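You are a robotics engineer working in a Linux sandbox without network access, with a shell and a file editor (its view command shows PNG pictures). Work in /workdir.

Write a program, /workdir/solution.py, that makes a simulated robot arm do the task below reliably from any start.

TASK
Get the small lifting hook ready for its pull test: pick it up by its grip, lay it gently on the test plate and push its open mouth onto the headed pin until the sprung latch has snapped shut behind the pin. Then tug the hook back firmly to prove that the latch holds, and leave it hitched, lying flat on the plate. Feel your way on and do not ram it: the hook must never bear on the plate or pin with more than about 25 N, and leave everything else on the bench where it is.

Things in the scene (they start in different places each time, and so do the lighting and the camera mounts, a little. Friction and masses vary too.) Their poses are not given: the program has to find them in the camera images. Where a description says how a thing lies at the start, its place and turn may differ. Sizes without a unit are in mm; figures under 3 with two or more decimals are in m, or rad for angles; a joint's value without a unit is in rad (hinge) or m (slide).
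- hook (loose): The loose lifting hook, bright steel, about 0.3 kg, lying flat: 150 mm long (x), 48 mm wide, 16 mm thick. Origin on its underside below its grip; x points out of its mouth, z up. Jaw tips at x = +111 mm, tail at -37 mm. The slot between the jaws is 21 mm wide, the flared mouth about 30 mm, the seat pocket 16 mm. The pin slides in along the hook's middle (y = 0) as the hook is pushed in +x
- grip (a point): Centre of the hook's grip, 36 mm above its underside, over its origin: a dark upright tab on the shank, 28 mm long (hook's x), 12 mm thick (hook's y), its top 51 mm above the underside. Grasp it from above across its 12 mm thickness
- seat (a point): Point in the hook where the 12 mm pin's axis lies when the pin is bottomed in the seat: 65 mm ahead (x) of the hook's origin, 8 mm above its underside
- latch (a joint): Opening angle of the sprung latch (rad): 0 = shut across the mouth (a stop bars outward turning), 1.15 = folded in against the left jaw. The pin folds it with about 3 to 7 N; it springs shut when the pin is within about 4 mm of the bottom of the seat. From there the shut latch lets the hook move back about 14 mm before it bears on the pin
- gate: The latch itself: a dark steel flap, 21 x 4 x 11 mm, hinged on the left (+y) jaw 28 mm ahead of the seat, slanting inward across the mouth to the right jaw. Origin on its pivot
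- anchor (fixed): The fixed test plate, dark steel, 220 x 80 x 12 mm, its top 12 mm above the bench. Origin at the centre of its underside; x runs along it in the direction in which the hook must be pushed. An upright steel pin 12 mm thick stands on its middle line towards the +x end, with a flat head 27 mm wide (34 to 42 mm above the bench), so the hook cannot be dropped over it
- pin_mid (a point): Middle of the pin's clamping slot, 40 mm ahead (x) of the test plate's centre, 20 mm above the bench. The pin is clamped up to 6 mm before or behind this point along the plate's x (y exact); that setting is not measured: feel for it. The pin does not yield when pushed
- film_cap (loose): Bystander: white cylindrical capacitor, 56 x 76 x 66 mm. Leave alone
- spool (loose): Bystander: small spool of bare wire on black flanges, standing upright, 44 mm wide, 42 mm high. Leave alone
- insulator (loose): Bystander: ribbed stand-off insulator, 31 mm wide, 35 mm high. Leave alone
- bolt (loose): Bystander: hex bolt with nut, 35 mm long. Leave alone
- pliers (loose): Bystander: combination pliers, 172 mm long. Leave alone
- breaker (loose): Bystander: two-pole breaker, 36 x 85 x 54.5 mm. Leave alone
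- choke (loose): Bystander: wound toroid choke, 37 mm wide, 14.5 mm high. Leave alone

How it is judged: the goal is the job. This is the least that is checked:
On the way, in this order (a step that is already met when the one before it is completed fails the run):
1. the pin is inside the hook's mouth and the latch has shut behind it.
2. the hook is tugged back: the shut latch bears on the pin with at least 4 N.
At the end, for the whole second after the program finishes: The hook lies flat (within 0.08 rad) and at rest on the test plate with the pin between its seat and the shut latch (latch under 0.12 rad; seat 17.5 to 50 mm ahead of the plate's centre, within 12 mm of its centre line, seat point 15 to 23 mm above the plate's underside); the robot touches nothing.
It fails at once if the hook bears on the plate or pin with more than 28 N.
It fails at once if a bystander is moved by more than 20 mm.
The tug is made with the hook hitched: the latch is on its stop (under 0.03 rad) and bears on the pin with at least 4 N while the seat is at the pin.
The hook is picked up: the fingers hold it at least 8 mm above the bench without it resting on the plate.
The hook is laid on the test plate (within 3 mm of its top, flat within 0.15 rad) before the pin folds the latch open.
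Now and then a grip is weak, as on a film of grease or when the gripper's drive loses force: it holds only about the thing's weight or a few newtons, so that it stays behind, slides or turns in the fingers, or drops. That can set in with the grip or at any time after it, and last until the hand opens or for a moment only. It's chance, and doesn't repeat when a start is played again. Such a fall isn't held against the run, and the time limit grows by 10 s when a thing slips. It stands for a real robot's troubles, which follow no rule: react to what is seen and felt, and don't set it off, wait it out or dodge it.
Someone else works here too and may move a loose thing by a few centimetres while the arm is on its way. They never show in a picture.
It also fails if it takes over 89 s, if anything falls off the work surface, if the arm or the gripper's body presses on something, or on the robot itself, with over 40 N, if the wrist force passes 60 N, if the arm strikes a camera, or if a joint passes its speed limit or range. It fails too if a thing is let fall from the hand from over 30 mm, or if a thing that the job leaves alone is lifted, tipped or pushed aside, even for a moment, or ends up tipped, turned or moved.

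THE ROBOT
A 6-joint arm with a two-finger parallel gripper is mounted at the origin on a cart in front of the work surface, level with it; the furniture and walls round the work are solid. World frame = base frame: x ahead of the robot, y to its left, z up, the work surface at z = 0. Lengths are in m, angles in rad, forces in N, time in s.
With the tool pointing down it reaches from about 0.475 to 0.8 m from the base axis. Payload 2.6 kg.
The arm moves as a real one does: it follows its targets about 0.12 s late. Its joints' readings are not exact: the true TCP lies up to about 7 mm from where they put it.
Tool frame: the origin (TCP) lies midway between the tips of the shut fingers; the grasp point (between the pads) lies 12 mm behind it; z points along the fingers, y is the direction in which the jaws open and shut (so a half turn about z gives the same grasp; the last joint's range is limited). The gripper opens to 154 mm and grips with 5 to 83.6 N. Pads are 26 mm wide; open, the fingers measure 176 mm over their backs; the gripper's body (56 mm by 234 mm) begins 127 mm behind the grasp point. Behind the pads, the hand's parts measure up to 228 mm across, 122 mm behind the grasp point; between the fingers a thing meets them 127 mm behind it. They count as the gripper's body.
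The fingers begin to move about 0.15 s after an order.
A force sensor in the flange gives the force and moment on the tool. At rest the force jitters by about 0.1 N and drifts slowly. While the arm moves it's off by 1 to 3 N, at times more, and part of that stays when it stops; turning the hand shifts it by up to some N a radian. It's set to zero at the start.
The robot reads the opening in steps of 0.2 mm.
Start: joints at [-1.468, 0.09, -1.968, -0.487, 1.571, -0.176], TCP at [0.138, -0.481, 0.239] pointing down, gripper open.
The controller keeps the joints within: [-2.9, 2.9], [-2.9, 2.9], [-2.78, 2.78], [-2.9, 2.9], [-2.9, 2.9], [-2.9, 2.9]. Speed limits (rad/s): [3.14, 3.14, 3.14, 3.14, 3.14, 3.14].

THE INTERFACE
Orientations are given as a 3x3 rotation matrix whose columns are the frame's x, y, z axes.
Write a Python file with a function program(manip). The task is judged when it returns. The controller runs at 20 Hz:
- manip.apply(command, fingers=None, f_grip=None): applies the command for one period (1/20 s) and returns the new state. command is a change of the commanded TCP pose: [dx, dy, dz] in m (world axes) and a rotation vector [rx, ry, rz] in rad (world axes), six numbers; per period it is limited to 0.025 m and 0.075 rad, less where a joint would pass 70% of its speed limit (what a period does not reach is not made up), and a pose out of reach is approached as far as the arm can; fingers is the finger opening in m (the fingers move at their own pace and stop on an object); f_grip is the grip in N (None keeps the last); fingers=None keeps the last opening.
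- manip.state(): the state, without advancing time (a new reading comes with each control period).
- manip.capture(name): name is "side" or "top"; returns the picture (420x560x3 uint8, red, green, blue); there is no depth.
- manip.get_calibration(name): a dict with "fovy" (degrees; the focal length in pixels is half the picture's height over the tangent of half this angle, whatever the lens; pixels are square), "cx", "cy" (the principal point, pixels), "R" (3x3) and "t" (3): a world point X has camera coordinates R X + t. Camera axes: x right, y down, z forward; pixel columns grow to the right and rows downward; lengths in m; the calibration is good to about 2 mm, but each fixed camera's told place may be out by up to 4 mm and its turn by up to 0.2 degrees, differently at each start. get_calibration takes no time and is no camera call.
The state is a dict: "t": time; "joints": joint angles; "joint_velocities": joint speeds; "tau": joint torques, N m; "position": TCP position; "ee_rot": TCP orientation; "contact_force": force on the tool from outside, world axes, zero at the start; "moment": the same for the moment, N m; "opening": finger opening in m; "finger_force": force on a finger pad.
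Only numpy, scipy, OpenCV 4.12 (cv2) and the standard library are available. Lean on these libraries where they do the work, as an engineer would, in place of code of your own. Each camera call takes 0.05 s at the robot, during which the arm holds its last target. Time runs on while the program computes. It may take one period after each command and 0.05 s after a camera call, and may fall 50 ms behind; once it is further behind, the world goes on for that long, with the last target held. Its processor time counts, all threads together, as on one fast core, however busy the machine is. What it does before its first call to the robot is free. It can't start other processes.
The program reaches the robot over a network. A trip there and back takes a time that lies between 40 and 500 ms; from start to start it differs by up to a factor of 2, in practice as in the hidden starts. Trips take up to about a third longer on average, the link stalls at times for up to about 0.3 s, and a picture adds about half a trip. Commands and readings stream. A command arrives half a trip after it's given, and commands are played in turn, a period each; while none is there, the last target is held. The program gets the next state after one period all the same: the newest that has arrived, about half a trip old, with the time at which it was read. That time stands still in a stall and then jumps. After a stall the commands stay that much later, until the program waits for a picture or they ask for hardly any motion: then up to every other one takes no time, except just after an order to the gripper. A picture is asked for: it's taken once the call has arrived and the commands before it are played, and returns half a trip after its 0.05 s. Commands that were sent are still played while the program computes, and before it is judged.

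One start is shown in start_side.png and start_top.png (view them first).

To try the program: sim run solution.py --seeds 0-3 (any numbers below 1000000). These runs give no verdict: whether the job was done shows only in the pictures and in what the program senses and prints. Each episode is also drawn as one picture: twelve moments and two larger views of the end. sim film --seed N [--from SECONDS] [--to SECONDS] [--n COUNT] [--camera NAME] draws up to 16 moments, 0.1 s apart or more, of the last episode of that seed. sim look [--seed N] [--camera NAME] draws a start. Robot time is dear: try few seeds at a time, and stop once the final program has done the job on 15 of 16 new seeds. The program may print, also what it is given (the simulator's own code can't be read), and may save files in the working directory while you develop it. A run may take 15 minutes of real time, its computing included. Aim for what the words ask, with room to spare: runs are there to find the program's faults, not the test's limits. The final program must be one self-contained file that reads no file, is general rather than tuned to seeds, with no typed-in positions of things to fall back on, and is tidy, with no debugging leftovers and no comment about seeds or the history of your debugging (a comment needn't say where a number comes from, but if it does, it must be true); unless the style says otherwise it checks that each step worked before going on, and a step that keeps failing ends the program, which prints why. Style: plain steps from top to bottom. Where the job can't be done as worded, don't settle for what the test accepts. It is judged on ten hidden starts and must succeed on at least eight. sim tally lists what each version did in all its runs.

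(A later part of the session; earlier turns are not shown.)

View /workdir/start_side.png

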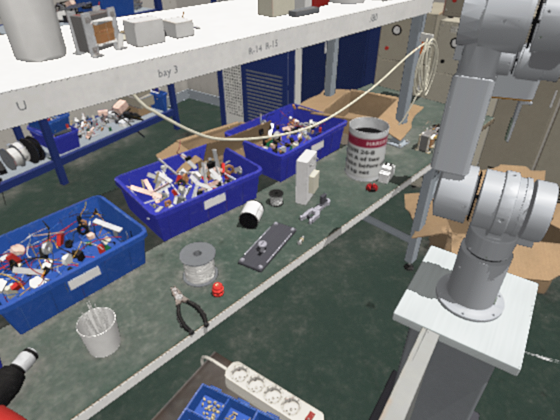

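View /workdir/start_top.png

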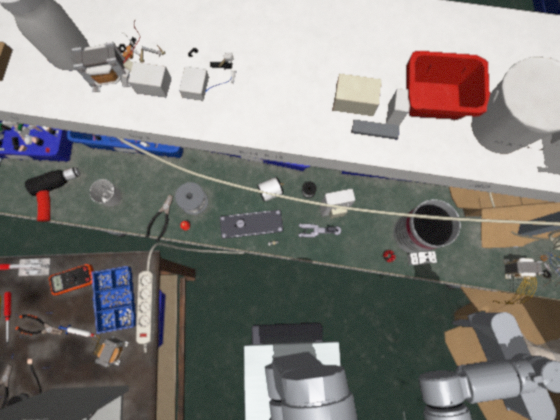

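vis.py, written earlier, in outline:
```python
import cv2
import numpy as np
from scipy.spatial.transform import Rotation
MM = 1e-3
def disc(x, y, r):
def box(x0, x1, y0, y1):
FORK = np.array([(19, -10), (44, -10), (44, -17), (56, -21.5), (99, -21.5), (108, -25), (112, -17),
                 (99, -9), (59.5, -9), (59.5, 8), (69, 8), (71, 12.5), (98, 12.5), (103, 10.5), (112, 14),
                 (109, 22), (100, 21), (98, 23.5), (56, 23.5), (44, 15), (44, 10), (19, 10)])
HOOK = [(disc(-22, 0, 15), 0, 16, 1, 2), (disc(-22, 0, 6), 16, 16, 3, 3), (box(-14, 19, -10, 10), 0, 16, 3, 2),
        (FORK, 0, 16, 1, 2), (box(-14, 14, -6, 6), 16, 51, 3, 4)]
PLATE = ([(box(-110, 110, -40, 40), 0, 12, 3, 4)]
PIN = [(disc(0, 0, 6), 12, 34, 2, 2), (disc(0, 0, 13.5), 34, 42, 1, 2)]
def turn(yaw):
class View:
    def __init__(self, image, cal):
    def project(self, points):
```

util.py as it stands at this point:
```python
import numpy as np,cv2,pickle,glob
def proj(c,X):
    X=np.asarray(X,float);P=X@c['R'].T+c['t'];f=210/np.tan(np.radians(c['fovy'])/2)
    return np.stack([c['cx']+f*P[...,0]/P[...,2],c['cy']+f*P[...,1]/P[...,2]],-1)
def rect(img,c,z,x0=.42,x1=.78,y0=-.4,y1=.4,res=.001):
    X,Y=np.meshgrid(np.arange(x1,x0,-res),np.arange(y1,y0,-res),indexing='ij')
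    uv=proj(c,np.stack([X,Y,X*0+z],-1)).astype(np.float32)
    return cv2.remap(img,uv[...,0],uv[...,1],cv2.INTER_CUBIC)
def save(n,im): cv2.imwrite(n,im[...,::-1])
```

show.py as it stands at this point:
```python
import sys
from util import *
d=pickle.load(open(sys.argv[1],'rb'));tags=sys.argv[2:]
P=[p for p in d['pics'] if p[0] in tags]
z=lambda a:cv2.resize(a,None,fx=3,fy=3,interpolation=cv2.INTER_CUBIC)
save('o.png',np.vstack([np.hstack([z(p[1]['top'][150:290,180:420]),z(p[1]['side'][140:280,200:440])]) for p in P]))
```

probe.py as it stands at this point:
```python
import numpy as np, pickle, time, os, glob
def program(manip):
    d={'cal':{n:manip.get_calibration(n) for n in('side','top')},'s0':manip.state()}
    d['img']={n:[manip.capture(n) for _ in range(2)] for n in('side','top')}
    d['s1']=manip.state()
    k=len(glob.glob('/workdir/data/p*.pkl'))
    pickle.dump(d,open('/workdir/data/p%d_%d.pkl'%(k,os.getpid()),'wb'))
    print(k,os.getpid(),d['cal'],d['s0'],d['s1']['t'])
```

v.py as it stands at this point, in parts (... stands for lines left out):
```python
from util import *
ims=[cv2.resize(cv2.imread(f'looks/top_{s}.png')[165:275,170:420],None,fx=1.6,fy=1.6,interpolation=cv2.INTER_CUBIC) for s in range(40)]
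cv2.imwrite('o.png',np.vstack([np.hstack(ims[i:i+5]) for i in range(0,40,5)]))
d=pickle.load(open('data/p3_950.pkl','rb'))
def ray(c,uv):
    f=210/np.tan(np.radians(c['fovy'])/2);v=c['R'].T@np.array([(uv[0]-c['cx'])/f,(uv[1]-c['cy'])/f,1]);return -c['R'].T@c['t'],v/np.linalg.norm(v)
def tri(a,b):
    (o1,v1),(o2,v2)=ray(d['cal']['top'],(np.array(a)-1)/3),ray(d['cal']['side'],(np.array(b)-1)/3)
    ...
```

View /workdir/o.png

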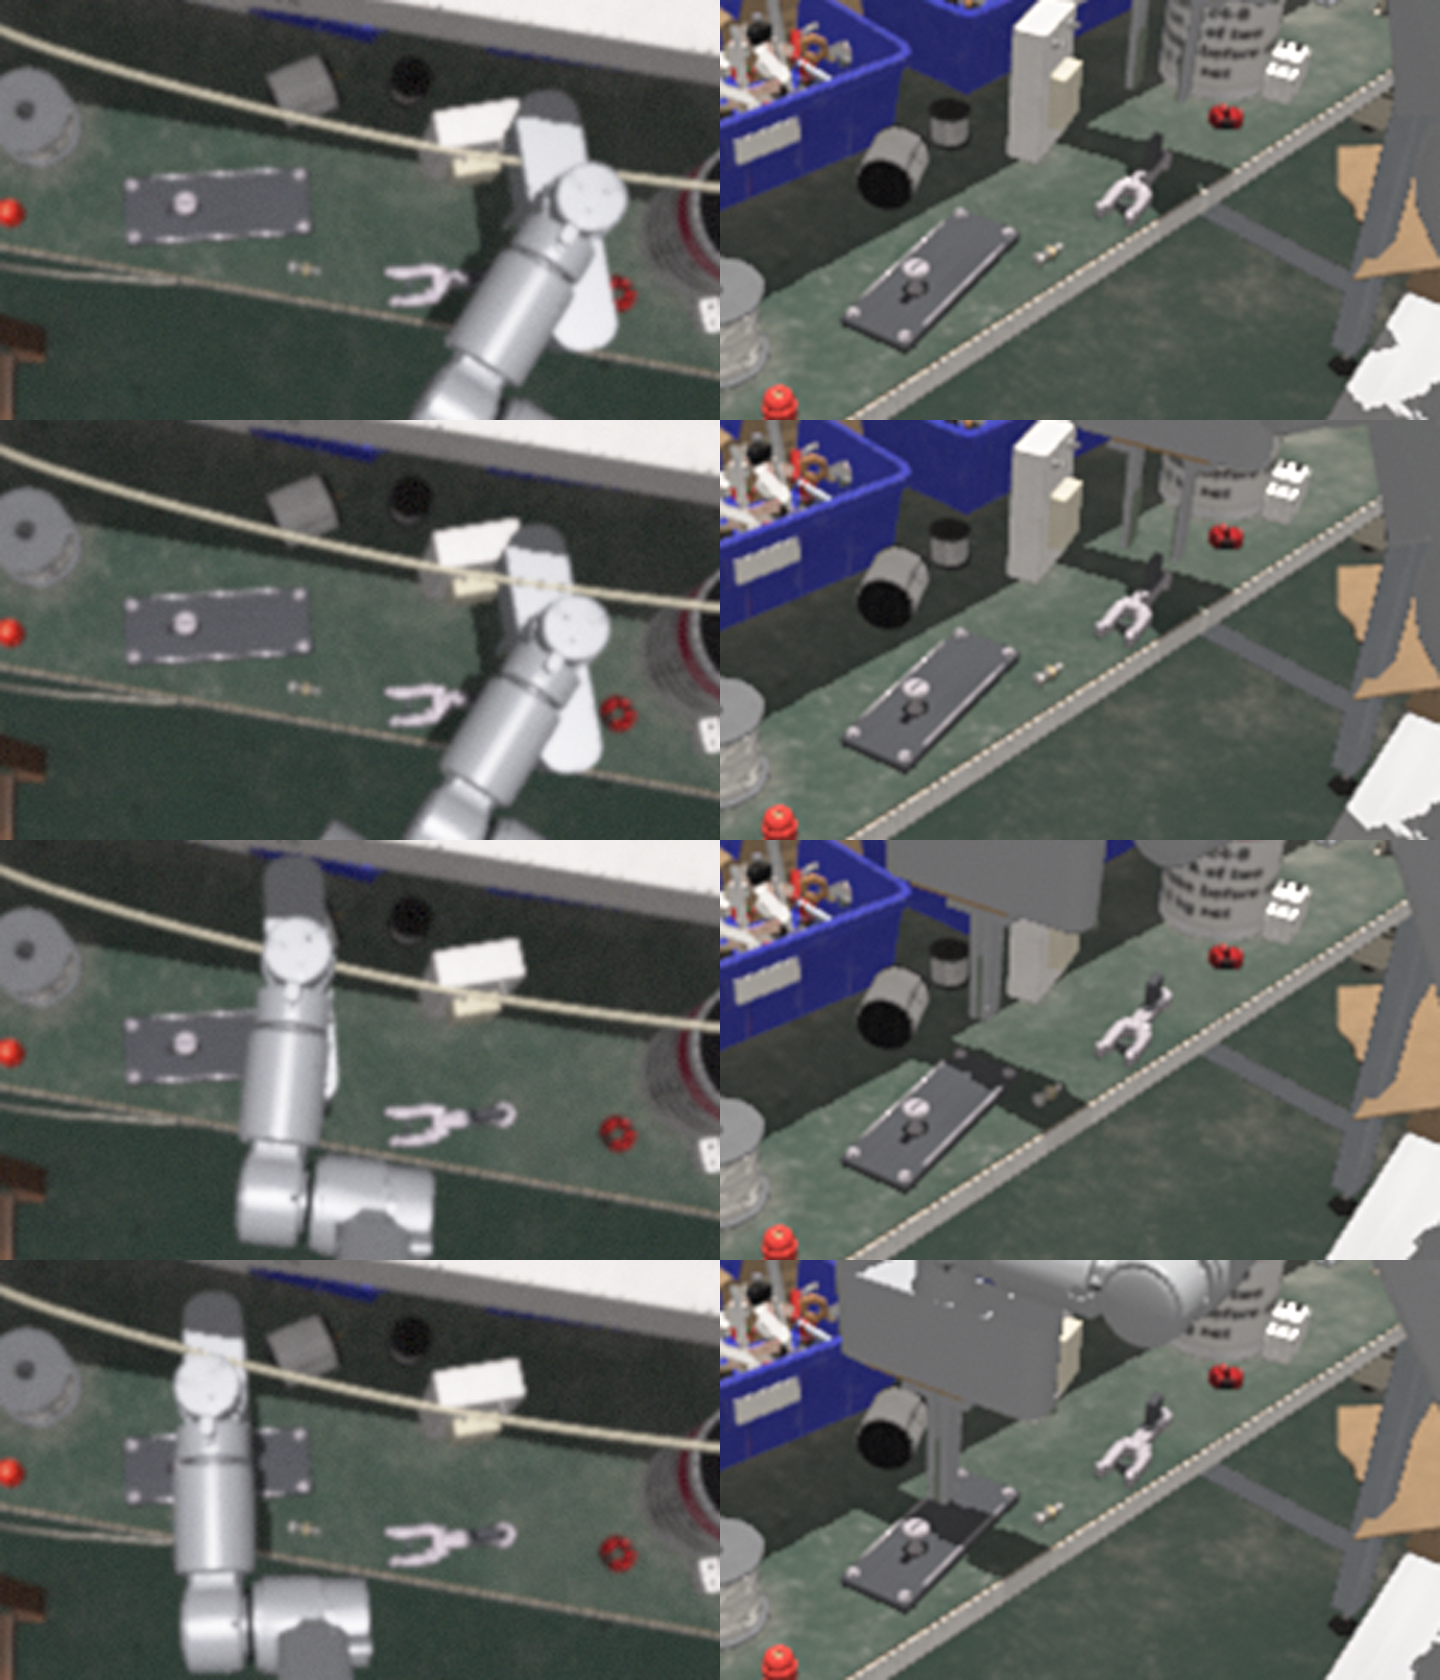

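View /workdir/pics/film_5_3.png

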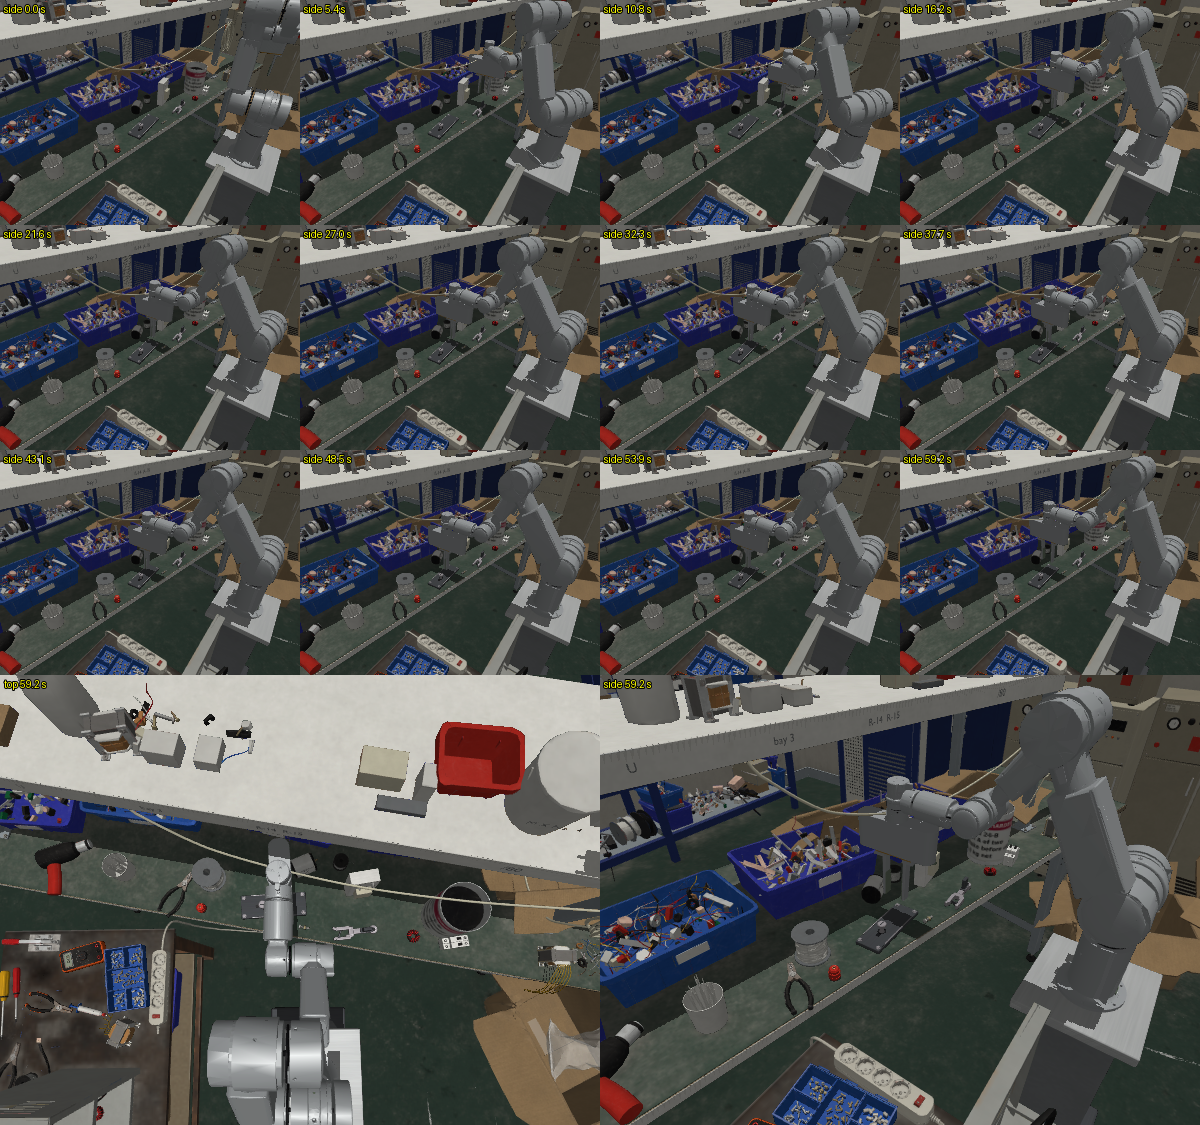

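```bash
cd /workdir; cat > vis.py <<'E'
import cv2
import numpy as np
from scipy.optimize import approx_fprime, least_squares
from scipy.spatial.transform import Rotation

cv2.setNumThreads(1)
MM = 1e-3
UP = np.array([0.0, 0.0, 1.0])


# ------------------------------------------------------------------ shapes
# A model is a list of upright prisms, drawn in order: (outline, bottom, top,
# shade of the top, shade of the sides), in mm. A pose is [x, y, z, yaw].

def disc(x, y, r):
    a = np.linspace(0, 2 * np.pi, 16, endpoint=False)
    return np.c_[x + r * np.cos(a), y + r * np.sin(a)]


def box(x0, x1, y0, y1):
    return np.array([(x0, y0), (x1, y0), (x1, y1), (x0, y1)], float)


BRIGHT, BRIGHT_SIDE, DARK, DARK_SIDE = 1, 2, 3, 4
SHADES = np.array([1.0, 0.6, -0.1, -0.3])  # first guess: log brightness against the ground

FORK = [(np.array([(19, -10), (44, -10), (44, -17), (56, -21.5), (99, -21.5), (108, -25), (112, -17),
                   (99, -9), (59.5, -9), (59.5, 8), (69, 8), (71, 12.5), (98, 12.5), (103, 10.5),
                   (112, 14), (109, 22), (100, 21), (98, 23.5), (56, 23.5), (44, 15), (44, 10),
                   (19, 10)]), 0, 16, BRIGHT, BRIGHT_SIDE)]
HOOK = [(disc(-22, 0, 15), 0, 16, BRIGHT, BRIGHT_SIDE), (disc(-22, 0, 6), 16, 16, DARK, DARK),
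        (box(-14, 19, -10, 10), 0, 16, DARK, BRIGHT_SIDE), *FORK,
        (box(-14, 14, -6, 6), 16, 51, DARK, DARK_SIDE)]
PIN = [(disc(0, 0, 6), 12, 34, BRIGHT_SIDE, DARK_SIDE), (disc(0, 0, 13.5), 34, 42, BRIGHT, BRIGHT_SIDE)]
PLATE = [(box(-110, 110, -40, 40), 0, 12, DARK, DARK_SIDE),
         *[(box(-76, 76, y - 2, y + 2), 12, 12, BRIGHT_SIDE, BRIGHT_SIDE) for y in (-37, 37)],
         *[(disc(x, y, 6.5), 12, 15, BRIGHT, BRIGHT) for x in (-99.5, 99.5) for y in (-31, 31)],
         (disc(40, 0, 13.5), 34, 42, BRIGHT, BRIGHT_SIDE)]


def axes(yaw):
    c, s = np.cos(yaw), np.sin(yaw)
    return np.array([[c, -s, 0], [s, c, 0], [0, 0, 1]])


def wrap(angle):
    return (angle + np.pi) % (2 * np.pi) - np.pi


# ------------------------------------------------------------------ vision

def detail(image):
    """High pass; on a log image it takes out the lighting and most of the shadows."""
    return image - cv2.GaussianBlur(image, (0, 0), 2.0)


class View:
    """One picture with its calibration. `bias` is where this camera sees a thing less where it is."""

    def __init__(self, image, calibration, bias):
        self.R, self.t = np.array(calibration["R"]), np.array(calibration["t"])
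        self.t = self.t + self.R @ bias
        self.focal = image.shape[0] / 2 / np.tan(np.radians(calibration["fovy"]) / 2)
        self.centre = np.array([calibration["cx"], calibration["cy"]])
        self.detail = detail(np.log(image.astype(np.float32).mean(2) + 5))

    def project(self, points):
        p = points @ self.R.T + self.t
        return self.centre + self.focal * p[..., :2] / p[..., 2:]

    def outlines(self, model, pose):
        """Each prism's bottom and top corners, in pixels."""
        return [self.project(np.c_[np.tile(outline, (2, 1)), np.repeat([z0, z1], len(outline))]
                             * MM @ axes(pose[3]).T + pose[:3]) for outline, z0, z1, _, _ in model]

    def frame(self, model, pose):
        """Corner and size of a patch that holds the model with a margin."""
        uv = np.vstack(self.outlines(model, pose))
        corner = np.floor(uv.min(0)).astype(int) - 7
        return corner, tuple(int(n) for n in np.ceil(uv.max(0)) + 8 - corner)

    def draw(self, model, pose, corner, size, fine=6):
        """The share of each pixel of the patch that each shade covers."""
        canvas = np.zeros((size[1] * fine, size[0] * fine), np.uint8)
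        for uv, (outline, z0, z1, top, side) in zip(self.outlines(model, pose), model):
            uv = np.round(((uv - corner + 0.5) * fine - 0.5) * 16).astype(np.int32)
            n = len(outline)
            for i in range(n if z1 > z0 else 0):
                j = (i + 1) % n
                cv2.fillConvexPoly(canvas, uv[[i, j, j + n, i + n]], side, shift=4)
            cv2.fillPoly(canvas, [uv[n:]], top, shift=4)
        cover = np.dstack([cv2.resize(cv2.compare(canvas, s, cv2.CMP_EQ), size, interpolation=cv2.INTER_AREA)
                           for s in (BRIGHT, BRIGHT_SIDE, DARK, DARK_SIDE)])
        return cv2.GaussianBlur(cover.astype(np.float32) / 255, (0, 0), 0.75)

    def patch(self, corner, size):
        return cv2.getRectSubPix(self.detail, size, tuple(corner + (np.array(size) - 1) / 2))


def expected(cover, shades):
    return detail(np.log1p(cover @ np.expm1(shades)).astype(np.float32))


def window(cover):
    return cv2.dilate((cover.sum(2) > 0.3).astype(np.uint8), np.ones((3, 3)), iterations=2) > 0


def search(sights, around, reach, yaws):
    """Best match over a grid of places and turns. `sights` pairs each view with the model to look for."""
    dx, dy = np.meshgrid(np.arange(-reach[0], reach[0], 2 * MM), np.arange(-reach[1], reach[1], 2 * MM))
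    places = np.dstack([dx, dy, 0 * dx]) + around
    shifts = [(view.project(places + 16 * MM * UP) - view.project(around + 16 * MM * UP)).astype(np.float32)
              for view, _ in sights]
    best, best_pose = -np.inf, None
    for yaw in yaws:
        total = 0
        for (view, model), shift in zip(sights, shifts):
            pose = np.r_[around, yaw]
            corner, size = view.frame(model, pose)
            cover = view.draw(model, pose, corner, size, fine=3)
            mask = window(cover).astype(np.float32)
            template = np.tanh(expected(cover, SHADES) / 0.2) * mask
            low, high = np.floor(shift.min((0, 1))), np.ceil(shift.max((0, 1)))
            area = np.tanh(view.patch(corner + low, tuple(int(n) for n in size + high - low + 1)) / 0.2)
            energy = cv2.matchTemplate(area ** 2, mask, cv2.TM_CCORR) + 0.005 * mask.sum()
            match = cv2.matchTemplate(area, template, cv2.TM_CCORR) / np.sqrt(energy * (template ** 2).sum())
            total = total + cv2.remap(match, shift - low, None, cv2.INTER_LINEAR)
        at = np.unravel_index(np.argmax(total), total.shape)
        if total[at] > best:
            best, best_pose = total[at], np.r_[places[at], yaw]
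    return best_pose, best / len(sights)


def refine(view, model, pose, free=(0, 1, 3), hidden=None):
    """Fit the free parts of the pose, and the shades, to one picture. Returns the pose and the
    correlation with the picture. `hidden` is a (model, pose) whose pixels are left out."""
    corner, size = view.frame(model, pose)
    mask = window(view.draw(model, pose, corner, size))
    if hidden:
        mask &= view.draw(*hidden, corner, size).sum(2) < 0.05
    seen = view.patch(corner, size)[mask]
    units = np.diag([MM, MM, MM, 0.015])[list(free)]
    covers = {}

    def drawn(p):
        key = tuple(p[4:])
        if key not in covers:
            covers[key] = view.draw(model, pose + p[4:] @ units, corner, size)
        return expected(covers[key], p[:4])[mask]

    def misfit(p):
        return np.r_[drawn(p) - seen, 0.05 * (p[:4] - SHADES)]

    steps = np.r_[np.full(4, 0.01), np.full(len(free), 0.6)]
    fit = least_squares(misfit, np.r_[SHADES, np.zeros(len(free))], lambda p: approx_fprime(p - 0, misfit, steps),
                        loss="soft_l1", f_scale=0.04, x_scale=np.r_[np.full(4, 0.3), np.full(len(free), 2.0)],
                        max_nfev=14, ftol=1e-3)
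    return pose + fit.x[4:] @ units, np.corrcoef(drawn(fit.x), seen)[0, 1]
E
cat > t1.py <<'E'
from vis import *
import pickle,glob,time
np.set_printoptions(precision=1,suppress=True,linewidth=200)
S=np.array([1e3,1e3,1e3,57.3])
def run(imgs,cal,both=True):
    t0=time.process_time()
    V={n:View(imgs[n],cal[n],np.zeros(3)) for n in imgs};out=[]
    for M in(PLATE,HOOK):
        p,s=search([(V['top'],M)],np.array([.55,0,0]),(.2,.45),np.arange(-np.pi,np.pi,.1))
        p,c=refine(V['top'],M,p);out+=[p*S,'%.2f %.2f'%(s,c)]
        if both:
            q,s=search([(V['side'],M)],p[:3],(.025,.025),[p[3]]);q,c=refine(V['side'],M,q);out+=[(q-p)*S,'%.2f %.2f'%(s,c)]
        if M is PLATE:
            for n,r in(('top',p),('side',q if both else None))[:1+both]:
                pin,c=refine(V[n],PIN,r+np.r_[axes(r[3])[:,0]*.04,0],free=(0,1));out+=[((pin-r)[:3]@axes(r[3]))[:2]*1e3,'%.2f'%c]
    print(*out,'%.2f'%(time.process_time()-t0))
for f in sorted(glob.glob('data/p*.pkl')):
    d=pickle.load(open(f,'rb'))
    for i in(0,1):run({n:d['img'][n][i] for n in d['img']},d['cal'])
for s in range(40):run({'top':cv2.imread(f'looks/top_{s}.png')},d['cal'],False)
E
python3 t1.py
```

```text
[535.1 193.    0.   83.7] 0.61 0.75 [ 2.4 -5.8  0.   0.1] 0.61 0.76 [41.5  0.9] 0.75 [43.   0.6] 0.64 [ 488.9 -252.3    0.    72.1] 0.84 0.94 [ 3.3 -9.1  0.   0.6] 0.73 0.89 4.02
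[535.2 193.1   0.   83.7] 0.61 0.76 [ 2.3 -5.9  0.   0.1] 0.61 0.75 [41.9  0.7] 0.77 [42.8  0.4] 0.64 [ 489.  -252.4    0.    72. ] 0.84 0.94 [ 2.4 -8.1  0.  -0.1] 0.73 0.88 3.42
[531.1 130.6   0.  -99.7] 0.59 0.75 [-8.7  7.5  0.   0.1] 0.63 0.81 [39.2  1.9] 0.23 [39.2  6.3] 0.14 [ 472.2 -253.2    0.    53.4] 0.81 0.96 [-8.7 13.3  0.   0.5] 0.69 0.90 4.16
[531.1 130.8   0.  -99.6] 0.59 0.75 [-8.7  6.9  0.  -0. ] 0.63 0.80 [31.5 -1. ] 0.31 [37.9 -4.9] 0.12 [ 472.3 -253.2    0.    53.5] 0.81 0.97 [-8.3 13.8  0.   0.6] 0.69 0.90 3.93
[543.2 115.7   0.   91.9] 0.59 0.84 [-1.   7.1  0.   0.2] 0.71 0.81 [39.5  0.8] 0.82 [43.3  2.9] 0.66 [ 457.  -263.8    0.    39.6] 0.74 0.91 [-0.5 11.2  0.   1.5] 0.68 0.80 3.95
[543.1 115.8   0.   91.9] 0.59 0.84 [-0.9  6.7  0.   0.2] 0.71 0.81 [39.4  0.5] 0.82 [43.5  3. ] 0.65 [ 457.1 -263.7    0.    39.7] 0.74 0.91 [-0.2 10.7  0.   1.9] 0.69 0.80 3.95
[554.8 112.9   0.   92.8] 0.64 0.86 [ 2.3 -0.3  0.  -0.1] 0.67 0.86 [34.8  0.6] 0.96 [36.7  2.2] 0.64 [ 479.1 -216.8    0.    96.4] 0.81 0.96 [ 1.5 -1.2  0.   0.2] 0.63 0.90 3.61
[554.8 112.7   0.   92.8] 0.64 0.87 [ 2.2  0.4  0.  -0.1] 0.68 0.86 [35.4  0.5] 0.96 [35.8  2.1] 0.64 [ 478.9 -216.8    0.    96.4] 0.81 0.96 [ 1.7 -2.2  0.   0.2] 0.63 0.91 3.85
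[513.6 122.1   0.   79.8] 0.61 0.85 [42.5 -0. ] 0.85 [ 450. -266.    0.   53.] 0.81 0.96 2.87
[548.2 205.8   0.   84.1] 0.54 0.74 [41.8  1.1] 0.76 [ 503.1 -247.8    0.    72.2] 0.84 0.94 2.94
[540.2 116.4   0.   92.9] 0.63 0.83 [39.2  0.4] 0.83 [ 460.8 -262.9    0.    40.7] 0.75 0.91 3.17
[554.8 112.7   0.   92.8] 0.64 0.86 [35.3  0.5] 0.96 [ 478.9 -216.8    0.    96.3] 0.81 0.95 3.35
[508.7 173.2   0.   84.7] 0.63 0.86 [40.9  0.1] 0.90 [ 425.5 -230.8    0.    77.6] 0.80 0.96 2.95
[542.8  90.3   0.   85.4] 0.69 0.84 [35.  -0.3] 0.96 [ 451.4 -269.8    0.    33.1] 0.74 0.96 3.26
[558.   49.2   0.   88.5] 0.82 0.91 [39.2  0.1] 0.96 [ 474.  -267.2    0.    82.3] 0.86 0.96 3.09
[574.5 187.8   0.   93.4] 0.65 0.83 [39.6  1.1] 0.93 [ 474.2 -147.8    0.    61.2] 0.84 0.96 3.19
[517.  122.4   0.   96.2] 0.73 0.87 [43.2 -0.3] 0.92 [ 468.6 -161.2    0.    61.1] 0.87 0.97 3.04
[572.5 133.3   0.   86. ] 0.61 0.87 [40.8 -0.2] 0.93 [ 452.7 -158.5    0.    63.7] 0.80 0.95 3.13
[542.   94.4   0.   85.8] 0.63 0.85 [35.4  0.2] 0.92 [ 462.9 -297.1    0.    39.4] 0.76 0.96 3.15
[495.4  69.4   0.   79. ] 0.75 0.88 [36.7 -0.5] 0.94 [ 435.3 -215.     0.    72.3] 0.82 0.95 3.12
[534.3 178.9   0.   81. ] 0.64 0.91 [37.4 -0.1] 0.97 [ 458.4 -129.3    0.    71.1] 0.87 0.97 3.21
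[592.3 112.5   0.   84.3] 0.77 0.88 [36.1  1. ] 0.95 [ 512.6 -161.5    0.    76.3] 0.85 0.96 3.11
[557.7  36.2   0.   81.9] 0.72 0.87 [43.6 -0.4] 0.94 [ 458.  -222.3    0.    92.5] 0.77 0.94 3.20
[564.7 124.9   0.   89. ] 0.73 0.84 [35.8  0.2] 0.96 [ 441.7 -189.2    0.    69. ] 0.77 0.97 3.06
[552.9 172.1   0.   82.9] 0.71 0.86 [40.3  0.2] 0.91 [ 498.9 -146.6    0.    61.7] 0.85 0.96 2.88
[559.1  77.1   0.   85.8] 0.64 0.81 [38.5  0.3] 0.93 [ 442.8 -276.6    0.    58.3] 0.65 0.90 3.05
[571.1 118.8   0.   77.3] 0.67 0.86 [44.3 -0.2] 0.88 [ 438.4 -150.8    0.    76.4] 0.81 0.96 3.29
[543.9  91.9   0.  -99.4] 0.68 0.78 [33.7 -1.5] 0.28 [ 467.5 -161.1    0.    64.7] 0.86 0.96 3.44
[526.2 105.3   0.   88.4] 0.75 0.87 [38.8 -0.2] 0.92 [ 483.1 -286.5    0.    75.7] 0.79 0.89 3.11
[552.  164.6   0.   80. ] 0.60 0.83 [40.   0.7] 0.92 [ 431.1 -117.2    0.    82.7] 0.71 0.92 3.21
[530.   82.2   0.   87. ] 0.66 0.90 [38.9  0.5] 0.94 [ 448.8 -252.6    0.    60.4] 0.84 0.97 3.22
[549.5 177.9   0.   85.2] 0.62 0.83 [40.8 -0.3] 0.85 [ 473.2 -113.6    0.    86.1] 0.78 0.94 3.12
[540.  121.4   0.  -93.5] 0.61 0.74 [38.7 -0.8] 0.20 [ 472.8 -186.3    0.    91.2] 0.80 0.96 3.06
[531.  165.7   0.   89.5] 0.72 0.85 [33.8 -0.7] 0.94 [ 517.6 -116.6    0.    69.3] 0.78 0.95 3.05
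[576.9  86.8   0.  -93.2] 0.61 0.78 [42.9 -4.9] 0.29 [ 457.1 -173.4    0.    84.4] 0.85 0.96 2.94
[547.1 179.4   0.   82.8] 0.63 0.83 [42.6 -0.2] 0.94 [ 482.2 -152.6    0.    79.7] 0.78 0.92 2.87
[565.7 143.    0.   90.1] 0.71 0.83 [45.2  0.1] 0.91 [ 518.3 -193.7    0.    99.2] 0.83 0.95 2.91
[521.3 122.5   0.   82.2] 0.70 0.88 [35.2 -0.3] 0.92 [ 439.6 -194.6    0.    67. ] 0.83 0.97 3.07
[578.7 147.4   0.   87.1] 0.59 0.86 [41.9 -0.5] 0.91 [ 518.2 -132.7    0.    70.8] 0.86 0.95 2.88
[561.5  87.6   0.   90.3] 0.74 0.83 [40.7 -0.5] 0.89 [ 532.9 -264.4    0.    96. ] 0.84 0.94 2.93
[552.4 138.6   0.  -87.4] 0.64 0.76 [39.3 14.8] 0.63 [ 442.7 -296.3    0.    49.9] 0.77 0.97 2.95
[514.3 143.6   0.   76.6] 0.48 0.74 [43.8  2.3] 0.60 [ 424.1 -147.3    0.    79. ] 0.73 0.89 3.05
[554.2 168.6   0.   90.7] 0.65 0.84 [39.5  0.4] 0.93 [485.7 -88.    0.   80.1] 0.79 0.96 2.95
[546.8  93.9   0.   94.6] 0.73 0.82 [35.   0.3] 0.92 [ 432.7 -263.1    0.    69. ] 0.73 0.96 3.23
[571.9  88.8   0.   80.3] 0.63 0.89 [40.2 -0.6] 0.91 [ 457.3 -258.9    0.    73.9] 0.79 0.95 3.02
[524.8  68.8   0.   90.5] 0.74 0.87 [37.6  0.3] 0.91 [ 445.9 -189.2    0.    50.4] 0.81 0.96 3.11
[549.  160.5   0.   83.1] 0.64 0.82 [44.2 -0.3] 0.85 [420.  -75.1   0.   62.7] 0.81 0.96 3.01
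[564.2  94.8   0.   84.8] 0.73 0.92 [40.8  0.6] 0.95 [ 524.8 -218.3    0.    93.4] 0.83 0.97 3.21
```

```bash
cd /workdir; cat > e2.py <<'E'
import pickle,os
Rot=Rotation
def down(yaw): return Rot.from_euler('z',yaw)*Rot.from_euler('x',np.pi)
def program(m):
    np.set_printoptions(suppress=True,precision=4,linewidth=200)
    cal={n:m.get_calibration(n) for n in('top','side')};log=[];pics=[];bias={n:np.zeros(3) for n in cal}
    s=m.state();C={'p':s['position'].copy(),'R':Rot.from_matrix(s['ee_rot']),'tag':''}
    def step(dp=np.zeros(3),dr=np.zeros(3),**k):
        s=m.apply(np.r_[dp,dr],**k);C['p']=C['p']+dp;C['R']=Rot.from_rotvec(dr)*C['R'];log.append(dict(s,cmd=C['p'].copy(),cR=C['R'].as_matrix(),tag=C['tag']));return s
    def wait(n,**k):
        for _ in range(n):s=step(**k)
        return s
    def move(p,R=None,v=.2,**k):
        dp=np.array(p)-C['p'];dr=np.zeros(3) if R is None else (R*C['R'].inv()).as_rotvec()
        n=max(4,int(max(np.linalg.norm(dp)/v,np.linalg.norm(dr)/.8)*20*1.5));u=np.linspace(0,1,n+1)
        for w in np.diff(3*u*u-2*u**3):
            s=step(dp*w,dr*w,**k)
            if np.linalg.norm(s['contact_force'])>22: raise RuntimeError('hit')
    def look(tag,names=('top','side')):
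        wait(5);d={n:m.capture(n) for n in names};s=wait(1);pics.append((tag,d,s))
        print(tag,round(s['t'],1),s['position'].round(4),(s['position']-C['p']).round(4),s['contact_force'].round(1),s['moment'].round(2),s['opening'],s['finger_force']);C['tag']=tag
        return {n:View(d[n],cal[n],bias[n]) for n in d}
    u=lambda a:axes(a)[:,0]
    try:
        V=look('start')
        p,_=search([(V['top'],PLATE)],np.array([.55,0,0]),(.12,.35),np.arange(0,np.pi,.1));p,_=refine(V['top'],PLATE,p)
        pin,_=refine(V['top'],PIN,p+np.r_[u(p[3])*.04,0],free=(0,1));px=(pin-p)[:3]@u(p[3])
        ps,_=search([(V['side'],PLATE)],p[:3],(.025,.025),[p[3]]);ps,_=refine(V['side'],PLATE,ps)
        h,_=search([(V['top'],HOOK)],np.array([.5,-.15,0]),(.12,.25),np.arange(0,np.pi,.1));h,_=refine(V['top'],HOOK,h)
        print(p,ps,px,h);bias['side']=(ps-p)[:3]
        move([.34,-.37,.14],fingers=.05);move(h[:3]+[0,0,.085],down(h[3]-np.pi));V=look('hover')
        s=m.state();C['p']=s['position'].copy();C['R']=Rot.from_matrix(s['ee_rot'])
        h,c=search([(V['top'],FORK),(V['side'],HOOK)],h[:3],(.06,.06),h[3]+np.arange(-.6,.61,.1));print(h,c,refine(V['top'],FORK,h),refine(V['side'],HOOK,h));h=refine(V['side'],HOOK,h)[0]
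        move(h[:3]+[0,0,.08],down(h[3]-np.pi));move(h[:3]+[0,0,.032],v=.05);look('low',['side'])
        wait(20,fingers=0,f_grip=60);look('shut',['side'])
        move(C['p']+[0,0,.028],v=.05);look('lift',['side'])
        q=p[:3]+(px-.135)*u(p[3]);move(q+[0,0,C['p'][2]],down(p[3]-np.pi),v=.15);look('over',['side']);f0=wait(3)['contact_force']
        move(C['p']-[0,0,.009],v=.05)
        for i in range(150):
            s=step(np.array([0,0,-.00015]))
            if s['contact_force'][2]-f0[2]>4:break
        look('laid',['side']);move(C['p']+[0,0,.002],v=.01);V=look('eased');f0=wait(3)['contact_force']
        g,c=search([(V['side'],FORK)],q+[0,0,.012],(.025,.025),[p[3]]);g,c=refine(V['side'],FORK,g,free=(0,1));print(g,c,refine(V['side'],FORK,g),(g[:3]-q)@axes(p[3]))
        e=(g[:3]-q)@axes(p[3]);move(C['p']-e[1]*axes(p[3])[:,1]+(.015-e[0])*u(p[3]),v=.03);look('aim',['side'])
        for i in range(330):
            s=step(u(p[3])*.0002)
            if np.linalg.norm(s['contact_force']-f0)>11:break
        look('pushed',['side'])
        for i in range(130):
            s=step(-u(p[3])*.0002)
            if i>30 and np.linalg.norm(s['contact_force']-f0)>7:break
        look('tug',['side']);move(C['p']+u(p[3])*.007,v=.02);wait(15,fingers=.05);move(C['p']+[0,0,.05],v=.08);look('end')
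    finally:
        pickle.dump(dict(cal=cal,log=log,pics=pics,h=h,p=p,ps=ps,px=px),open('/workdir/data/e%d.pkl'%os.getpid(),'wb'));print(os.getpid())
E
cat vis.py e2.py > exp2.py; sim run exp2.py --seeds 0
```

```text
seed 0: ran (57.25 s, 0.48 s of it while the program computed)
  peaks (forces smoothed over 0.04 s; joint_speed as a share of its limit): {'wrist_N': 3.21, 'joint_speed': 0.35}
  printed:
    start 1.2 [ 0.1374 -0.4786  0.2351] [-0.     -0.0002  0.0002] [-0.2 -0.3 -0.3] [0.01 0.02 0.  ] 0.15434399999999998 0.0
    [0.5314 0.1314 0.     1.4034] [0.5225 0.1381 0.     1.4032] 0.04210868797682061 [ 0.4723 -0.2532  0.      0.9337]
    hover 6.4 [ 0.4725 -0.2555  0.0885] [ 0.0002 -0.0023  0.0035] [ 4.2 -3.2 -0.5] [-0.07 -0.12  0.02] 0.049914 0.0
    [ 0.4723 -0.2532  0.      0.9337] 0.72638166 (array([ 0.4727, -0.2531,  0.    ,  0.9396]), np.float64(0.9658691630206846)) (array([ 0.4718, -0.2458,  0.    ,  0.9301]), np.float64(0.8065160112928695))
    low 8.9 [ 0.4719 -0.2458  0.0322] [ 0.0001 -0.      0.0002] [ 4.4 -3.5 -0.2] [-0.09 -0.12  0.02] 0.049914 0.0
    shut 10.7 [ 0.472  -0.2456  0.0319] [ 0.0002  0.0002 -0.0001] [ 4.  -3.2  2. ] [-0.03 -0.01 -0.01] 0.011859 16.76576256752014
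    lift 12.2 [ 0.4718 -0.2455  0.0598] [-0.      0.0004 -0.0002] [ 4.6 -3.2 -0.5] [-0.1  -0.12  0.02] 0.000531 0.0
    over 15.9 [0.5158 0.0396 0.06  ] [-0.     -0.0002  0.    ] [ 2.5 -1.3 -0.4] [-0.03 -0.06  0.  ] 0.000531 0.0
    laid 24.7 [0.5159 0.04   0.0285] [-0.      0.0002  0.    ] [ 2.1 -1.   0.1] [-0.03 -0.06  0.  ] 0.000531 0.0
    eased 26.2 [0.5155 0.0398 0.0303] [-0.0004 -0.     -0.0002] [ 2.1 -1.   0.2] [-0.03 -0.06 -0.  ] 0.000531 0.0
    [0.5208 0.0523 0.012  1.4034] 0.21358517760188814 (array([0.5216, 0.0523, 0.012 , 1.405 ]), np.float64(0.20654494506607438)) [ 0.0131 -0.0027  0.012 ]
    aim 27.5 [0.5134 0.042  0.0304] [-0.0001 -0.0001 -0.0001] [ 2.8 -0.8 -0.2] [-0.01 -0.07  0.01] 0.000531 0.0
    pushed 45.0 [0.5245 0.1071 0.0305] [-0.     -0.0001  0.    ] [ 2.3 -1.  -0.2] [-0.03 -0.04 -0.  ] 0.000531 0.0
    tug 52.3 [0.5201 0.0814 0.0305] [-0.     -0.0001  0.    ] [ 2.2 -1.  -0.5] [-0.02 -0.04  0.01] 0.000531 0.0
    end 55.6 [0.5211 0.0886 0.0803] [-0.0002  0.0002 -0.0002] [ 2.2 -0.9 -0.5] [-0.02 -0.04  0.  ] 0.049914 0.0
    2137
seed 0 drawn, picture: /workdir/pics/film_6_0.png
1 run
```

```bash
cd /workdir; python3 show2.py 2>/dev/null; cat > lg.py <<'E'
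import sys,pickle,numpy as np
np.set_printoptions(suppress=True,precision=2,linewidth=200,floatmode='fixed',sign=' ')
d=pickle.load(open(sys.argv[1],'rb'));a,b=map(float,sys.argv[2:4]);k=int(sys.argv[4]) if len(sys.argv)>4 else 1
for s in [s for s in d['log'] if a<=s['t']<=b][::k]:print('%.2f'%s['t'],s['tag'],s['cmd']*1e3,s['position']*1e3,s['contact_force'],s['moment']*10,'%.1f %.1f'%(s['opening']*1e3,s['finger_force']))
E
python3 lg.py data/e2137.pkl 8.8 12.3
cat > show.py <<'E'
import sys
from util import *
d=pickle.load(open(sys.argv[1],'rb'));tags=sys.argv[2:]
P=[p for p in d['pics'] if p[0] in tags]
z=lambda a:cv2.resize(a,None,fx=5,fy=5,interpolation=cv2.INTER_CUBIC)
I=[z(p[1]['side'][150:270,230:380]) for p in P]
I+=[I[0]*0]*(len(I)%2)
save('o.png',np.vstack([np.hstack(I[i:i+2]) for i in range(0,len(I),2)]))
E
python3 show.py data/e2137.pkl hover low shut lift
```

View /workdir/o.png

```text
8.88 hover [ 471.79 -245.81   32.00] [ 471.87 -245.83   32.18] [ 4.37 -3.49 -0.20] [-0.92 -1.22  0.18] 49.9 0.0
8.94 low [ 471.79 -245.81   32.00] [ 472.00 -245.65   32.18] [ 4.43 -3.59 -0.01] [-1.06 -1.14  0.17] 49.9 0.0
8.99 low [ 471.79 -245.81   32.00] [ 472.01 -245.62   32.17] [ 4.26 -3.44  0.26] [-1.08 -1.19  0.17] 49.9 0.0
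9.04 low [ 471.79 -245.81   32.00] [ 471.99 -245.65   32.17] [ 4.22 -3.56  0.18] [-0.97 -1.09  0.14] 49.9 0.0
9.09 low [ 471.79 -245.81   32.00] [ 471.99 -245.64   32.17] [ 4.04 -3.51  0.18] [-1.09 -1.20  0.17] 49.9 0.0
9.13 low [ 471.79 -245.81   32.00] [ 472.01 -245.62   32.17] [ 4.23 -3.44  0.09] [-0.99 -1.22  0.19] 49.9 0.0
9.16 low [ 471.79 -245.81   32.00] [ 472.00 -245.62   32.17] [ 4.39 -3.44  0.07] [-0.99 -1.18  0.12] 49.9 0.0
9.24 low [ 471.79 -245.81   32.00] [ 471.99 -245.64   32.17] [ 4.16 -3.55  0.05] [-1.03 -1.05  0.07] 49.9 0.0
9.29 low [ 471.79 -245.81   32.00] [ 472.00 -245.62   32.17] [ 4.44 -3.54  0.00] [-1.05 -1.24  0.08] 49.9 0.0
9.34 low [ 471.79 -245.81   32.00] [ 471.99 -245.64   32.17] [ 4.48 -3.54  0.02] [-1.19 -1.27  0.10] 49.7 0.0
9.36 low [ 471.79 -245.81   32.00] [ 471.99 -245.64   32.17] [ 4.31 -3.46 -0.00] [-1.23 -1.38  0.11] 48.1 0.0
9.41 low [ 471.79 -245.81   32.00] [ 472.00 -245.63   32.17] [ 4.28 -3.48  0.17] [-1.16 -1.33  0.09] 40.0 0.0
9.45 low [ 471.79 -245.81   32.00] [ 472.00 -245.63   32.17] [ 4.37 -3.55 -0.05] [-1.08 -1.28  0.10] 30.8 0.0
9.53 low [ 471.79 -245.81   32.00] [ 471.90 -245.62   32.14] [ 4.90 -5.36 -4.25] [-6.26 -7.72 -1.27] 11.7 59.9
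9.57 low [ 471.79 -245.81   32.00] [ 471.90 -245.64   32.09] [ 4.37 -3.99 -0.54] [-1.72 -0.97  0.02] 11.5 59.9
9.61 low [ 471.79 -245.81   32.00] [ 471.89 -245.63   32.09] [ 4.34 -3.75 -0.70] [-1.78 -1.44  0.13] 11.5 59.9
9.68 low [ 471.79 -245.81   32.00] [ 471.88 -245.62   32.08] [ 3.99 -3.95 -0.73] [-1.90 -1.27  0.12] 11.5 59.9
9.73 low [ 471.79 -245.81   32.00] [ 471.89 -245.61   32.08] [ 3.85 -3.50  0.02] [-0.68 -0.24 -0.80] 11.5 60.0
9.78 low [ 471.79 -245.81   32.00] [ 471.94 -245.57   32.10] [ 4.19 -3.73 -0.36] [-1.08 -0.99 -0.18] 11.9 19.8
9.84 low [ 471.79 -245.81   32.00] [ 471.94 -245.58   32.10] [ 4.29 -3.75 -0.15] [-0.64 -1.15 -0.12] 11.9 17.0
9.88 low [ 471.79 -245.81   32.00] [ 471.94 -245.57   32.10] [ 4.29 -3.81 -0.50] [-0.85 -1.01 -0.14] 11.9 16.8
9.93 low [ 471.79 -245.81   32.00] [ 471.94 -245.58   32.10] [ 4.02 -3.55 -0.38] [-0.63 -1.05 -0.14] 11.9 16.8
9.97 low [ 471.79 -245.81   32.00] [ 471.94 -245.58   32.10] [ 3.81 -3.64 -0.26] [-0.52 -0.70 -0.18] 11.9 16.8
10.04 low [ 471.79 -245.81   32.00] [ 472.04 -245.63   32.01] [ 3.69 -3.20  1.98] [ 0.21  0.05 -0.06] 11.9 16.8
10.09 low [ 471.79 -245.81   32.00] [ 472.02 -245.63   31.95] [ 3.97 -3.38  2.03] [-0.32 -0.23 -0.17] 11.9 16.8
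10.14 low [ 471.79 -245.81   32.00] [ 472.01 -245.63   31.95] [ 3.85 -3.16  1.98] [-0.15 -0.26 -0.16] 11.9 16.8
10.68 low [ 471.79 -245.81   32.00] [ 472.01 -245.63   31.95] [ 3.98 -3.22  2.04] [-0.25 -0.15 -0.11] 11.9 16.8
10.72 shut [ 471.79 -245.81   32.31] [ 472.01 -245.63   31.95] [ 3.88 -3.50  1.86] [-0.22 -0.18 -0.16] 11.9 16.8
10.78 shut [ 471.79 -245.81   33.20] [ 472.02 -245.63   31.95] [ 4.02 -3.48  2.03] [-0.27 -0.28 -0.08] 11.9 16.8
10.83 shut [ 471.79 -245.81   34.58] [ 472.01 -245.63   31.95] [ 4.01 -3.37  2.02] [-0.25 -0.23 -0.14] 11.9 16.8
10.88 shut [ 471.79 -245.81   36.38] [ 472.02 -245.63   31.95] [ 4.15 -3.27  2.03] [-0.27 -0.20 -0.13] 11.9 16.8
10.92 shut [ 471.79 -245.81   38.49] [ 472.01 -245.63   31.95] [ 4.12 -3.31  2.02] [-0.18 -0.29 -0.12] 11.9 16.8
10.95 shut [ 471.79 -245.81   40.86] [ 472.02 -245.64   31.95] [ 4.05 -3.27  2.03] [-0.27 -0.23 -0.13] 11.9 16.8
11.00 shut [ 471.79 -245.81   43.39] [ 472.01 -245.64   31.95] [ 4.26 -3.25  1.82] [-0.26 -0.24 -0.07] 11.9 16.8
11.07 shut [ 471.79 -245.81   46.00] [ 472.02 -245.63   31.95] [ 3.90 -3.24  1.87] [-0.21 -0.29 -0.15] 11.9 16.8
11.13 shut [ 471.79 -245.81   48.61] [ 472.02 -245.63   31.95] [ 4.21 -3.58  1.85] [-0.29 -0.22 -0.18] 11.9 16.8
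11.17 shut [ 471.79 -245.81   51.14] [ 472.02 -245.64   31.96] [ 3.87 -3.32  2.06] [-0.27 -0.20 -0.07] 11.9 16.8
11.22 shut [ 471.79 -245.81   53.51] [ 471.92 -245.58   31.97] [ 4.54 -3.59  0.47] [-1.84 -2.46 -0.10] 11.9 16.8
11.28 shut [ 471.79 -245.81   55.63] [ 470.35 -244.59   32.45] [ 3.59 -3.82 -2.74] [-1.41 -0.96 -0.05] 11.9 16.8
11.33 shut [ 471.79 -245.81   57.42] [ 469.82 -243.90   34.12] [ 3.78 -3.31 -3.36] [-0.89 -1.48  0.03] 11.9 16.8
11.38 shut [ 471.79 -245.81   58.80] [ 469.82 -243.99   37.00] [ 3.99 -3.58 -1.98] [-0.73 -1.09  0.13] 11.9 16.8
11.38 shut [ 471.79 -245.81   59.69] [ 469.82 -243.99   37.00] [ 3.99 -3.58 -1.98] [-0.73 -1.09  0.13] 11.9 16.8
11.43 shut [ 471.79 -245.81   60.00] [ 469.71 -243.99   39.92] [ 5.06 -4.10 -3.03] [-1.83 -2.29  0.09] 11.7 16.8
11.53 shut [ 471.79 -245.81   60.00] [ 469.12 -243.39   44.83] [ 3.95 -3.23 -2.94] [-0.81 -1.48 -0.01] 11.0 16.7
11.57 shut [ 471.79 -245.81   60.00] [ 469.68 -243.88   47.65] [ 3.65 -3.00 -1.00] [-0.80 -0.80  0.15] 5.5 0.0
11.62 shut [ 471.79 -245.81   60.00] [ 470.85 -244.80   51.62] [ 4.05 -3.95  0.87] [-1.20 -1.45  0.12] 1.6 0.0
11.68 shut [ 471.79 -245.81   60.00] [ 471.23 -245.03   54.49] [ 4.51 -3.89  0.59] [-0.86 -1.28  0.06] 0.5 0.0
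11.73 shut [ 471.79 -245.81   60.00] [ 471.39 -245.14   56.46] [ 5.19 -3.88  0.01] [-0.94 -1.29  0.12] 0.5 0.0
12.25 shut [ 471.79 -245.81   60.00] [ 471.75 -245.46   59.80] [ 4.63 -3.18 -0.54] [-1.02 -1.15  0.22] 0.5 0.0
```

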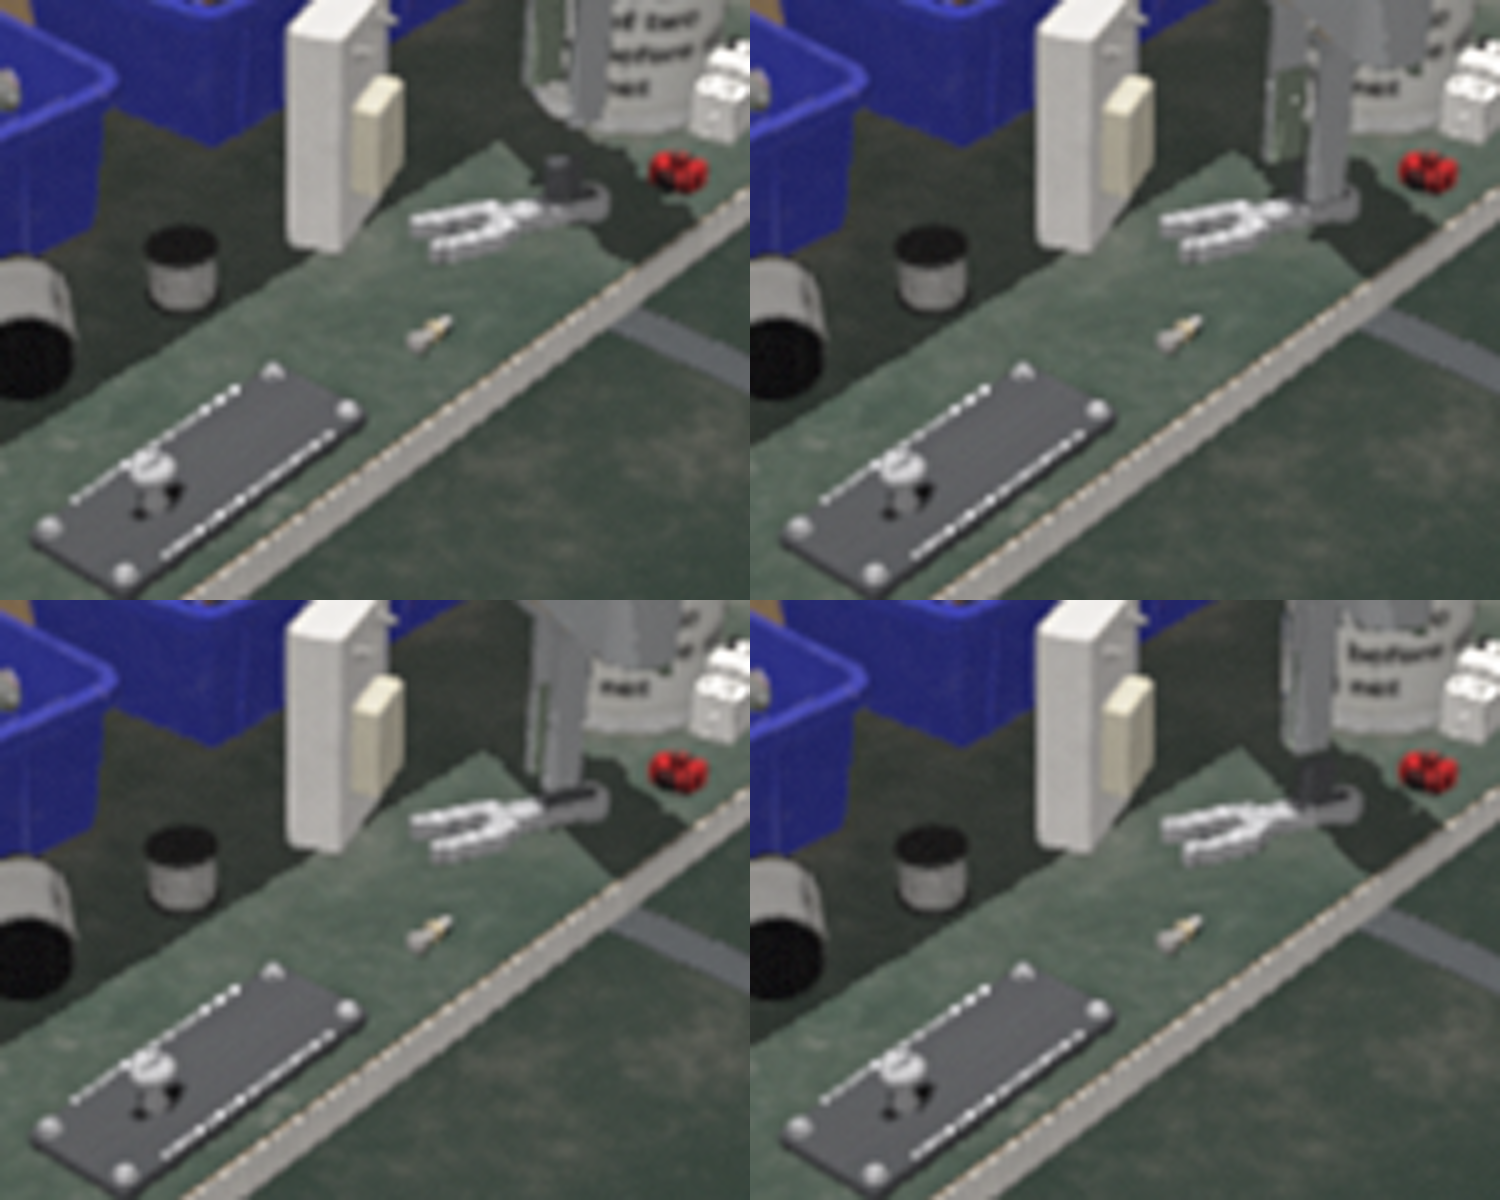

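```bash
cd /workdir; sed -i "s/^        q=p\[:3\]+(px/        if m.state()['opening']<.01: return\n&/" e2.py; cat vis.py e2.py > exp2.py; sim run exp2.py --seeds 0
```

```text
seed 0: ran (48.26 s, 0.5 s of it while the program computed)
  peaks (forces smoothed over 0.04 s; joint_speed as a share of its limit): {'wrist_N': 22.25, 'joint_speed': 0.35}
  printed:
    start 1.2 [ 0.1374 -0.4786  0.2351] [-0.     -0.0002  0.0002] [-0.2 -0.3 -0.3] [0.01 0.02 0.  ] 0.15434399999999998 0.0
    [0.5314 0.1314 0.     1.4034] [0.5225 0.1381 0.     1.4032] 0.04210868797682061 [ 0.4723 -0.2532  0.      0.9337]
    hover 6.3 [ 0.4725 -0.2555  0.0885] [ 0.0002 -0.0023  0.0035] [ 4.2 -3.2 -0.6] [-0.08 -0.13  0.02] 0.049914 0.0
    [ 0.4723 -0.2532  0.      0.9337] 0.72617257 (array([ 0.4733, -0.2536,  0.    ,  0.9477]), np.float64(0.9648218755378527)) (array([ 0.4718, -0.2458,  0.    ,  0.9309]), np.float64(0.8092177008463058))
    low 8.8 [ 0.4719 -0.2459  0.0322] [ 0.0001 -0.      0.0002] [ 4.3 -3.4  0. ] [-0.09 -0.11  0.02] 0.049914 0.0
    shut 10.6 [ 0.472  -0.2457  0.0321] [0.0002 0.0001 0.0001] [ 2.6 -2.5  3.6] [0.16 0.38 0.02] 0.011505 59.91730749607086
    lift 12.2 [ 0.4717 -0.2455  0.0598] [-0.0001  0.0003 -0.0002] [ 4.6 -3.1 -4.4] [-0.17 -0.06  0.01] 0.011505 59.89579439163208
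    over 15.9 [0.5158 0.0395 0.06  ] [-0.     -0.0003  0.    ] [ 2.5 -1.2 -4.3] [-0.14 -0.02  0.  ] 0.011505 59.89578902721405
    laid 20.1 [0.5182 0.0401 0.0441] [0.0023 0.0004 0.0021] [ 0.  -0.6  9.9] [-0.03  0.69  0.04] 0.011505 59.974334836006165
    eased 21.6 [0.5182 0.0401 0.0441] [0.0023 0.0004 0.0001] [-0.  -0.5  9.8] [-0.03  0.69  0.04] 0.011505 59.974175691604614
    [0.5214 0.0356 0.012  1.4034] 0.8106819670990242 (array([0.5218, 0.0356, 0.012 , 1.4073]), np.float64(0.80875689775556)) [-0.0031 -0.0062  0.012 ]
    aim 23.5 [0.5165 0.0534 0.0441] [ 0.0037 -0.0053  0.0001] [ 2.8 -4.2 11.5] [-0.95 -0.03 -0.01] 0.011505 59.971582889556885
    pushed 40.8 [0.5234 0.1167 0.0439] [-0.0003 -0.0067 -0.0001] [ -6.6 -14.2  14.3] [-3.46  2.27  0.2 ] 0.011505 59.9920392036438
    tug 43.2 [0.5236 0.1168 0.0439] [ 0.0009 -0.0003 -0.0001] [ -3.  -13.8  10.2] [-3.27  1.29  0.06] 0.011505 59.93081331253052
    end 46.7 [0.5236 0.1243 0.0938] [-0.0002  0.0003 -0.0002] [ 2.2 -0.9 -0.4] [-0.02 -0.05  0.01] 0.049914 0.0
    2212
seed 0 drawn, picture: /workdir/pics/film_7_0.png
1 run
```

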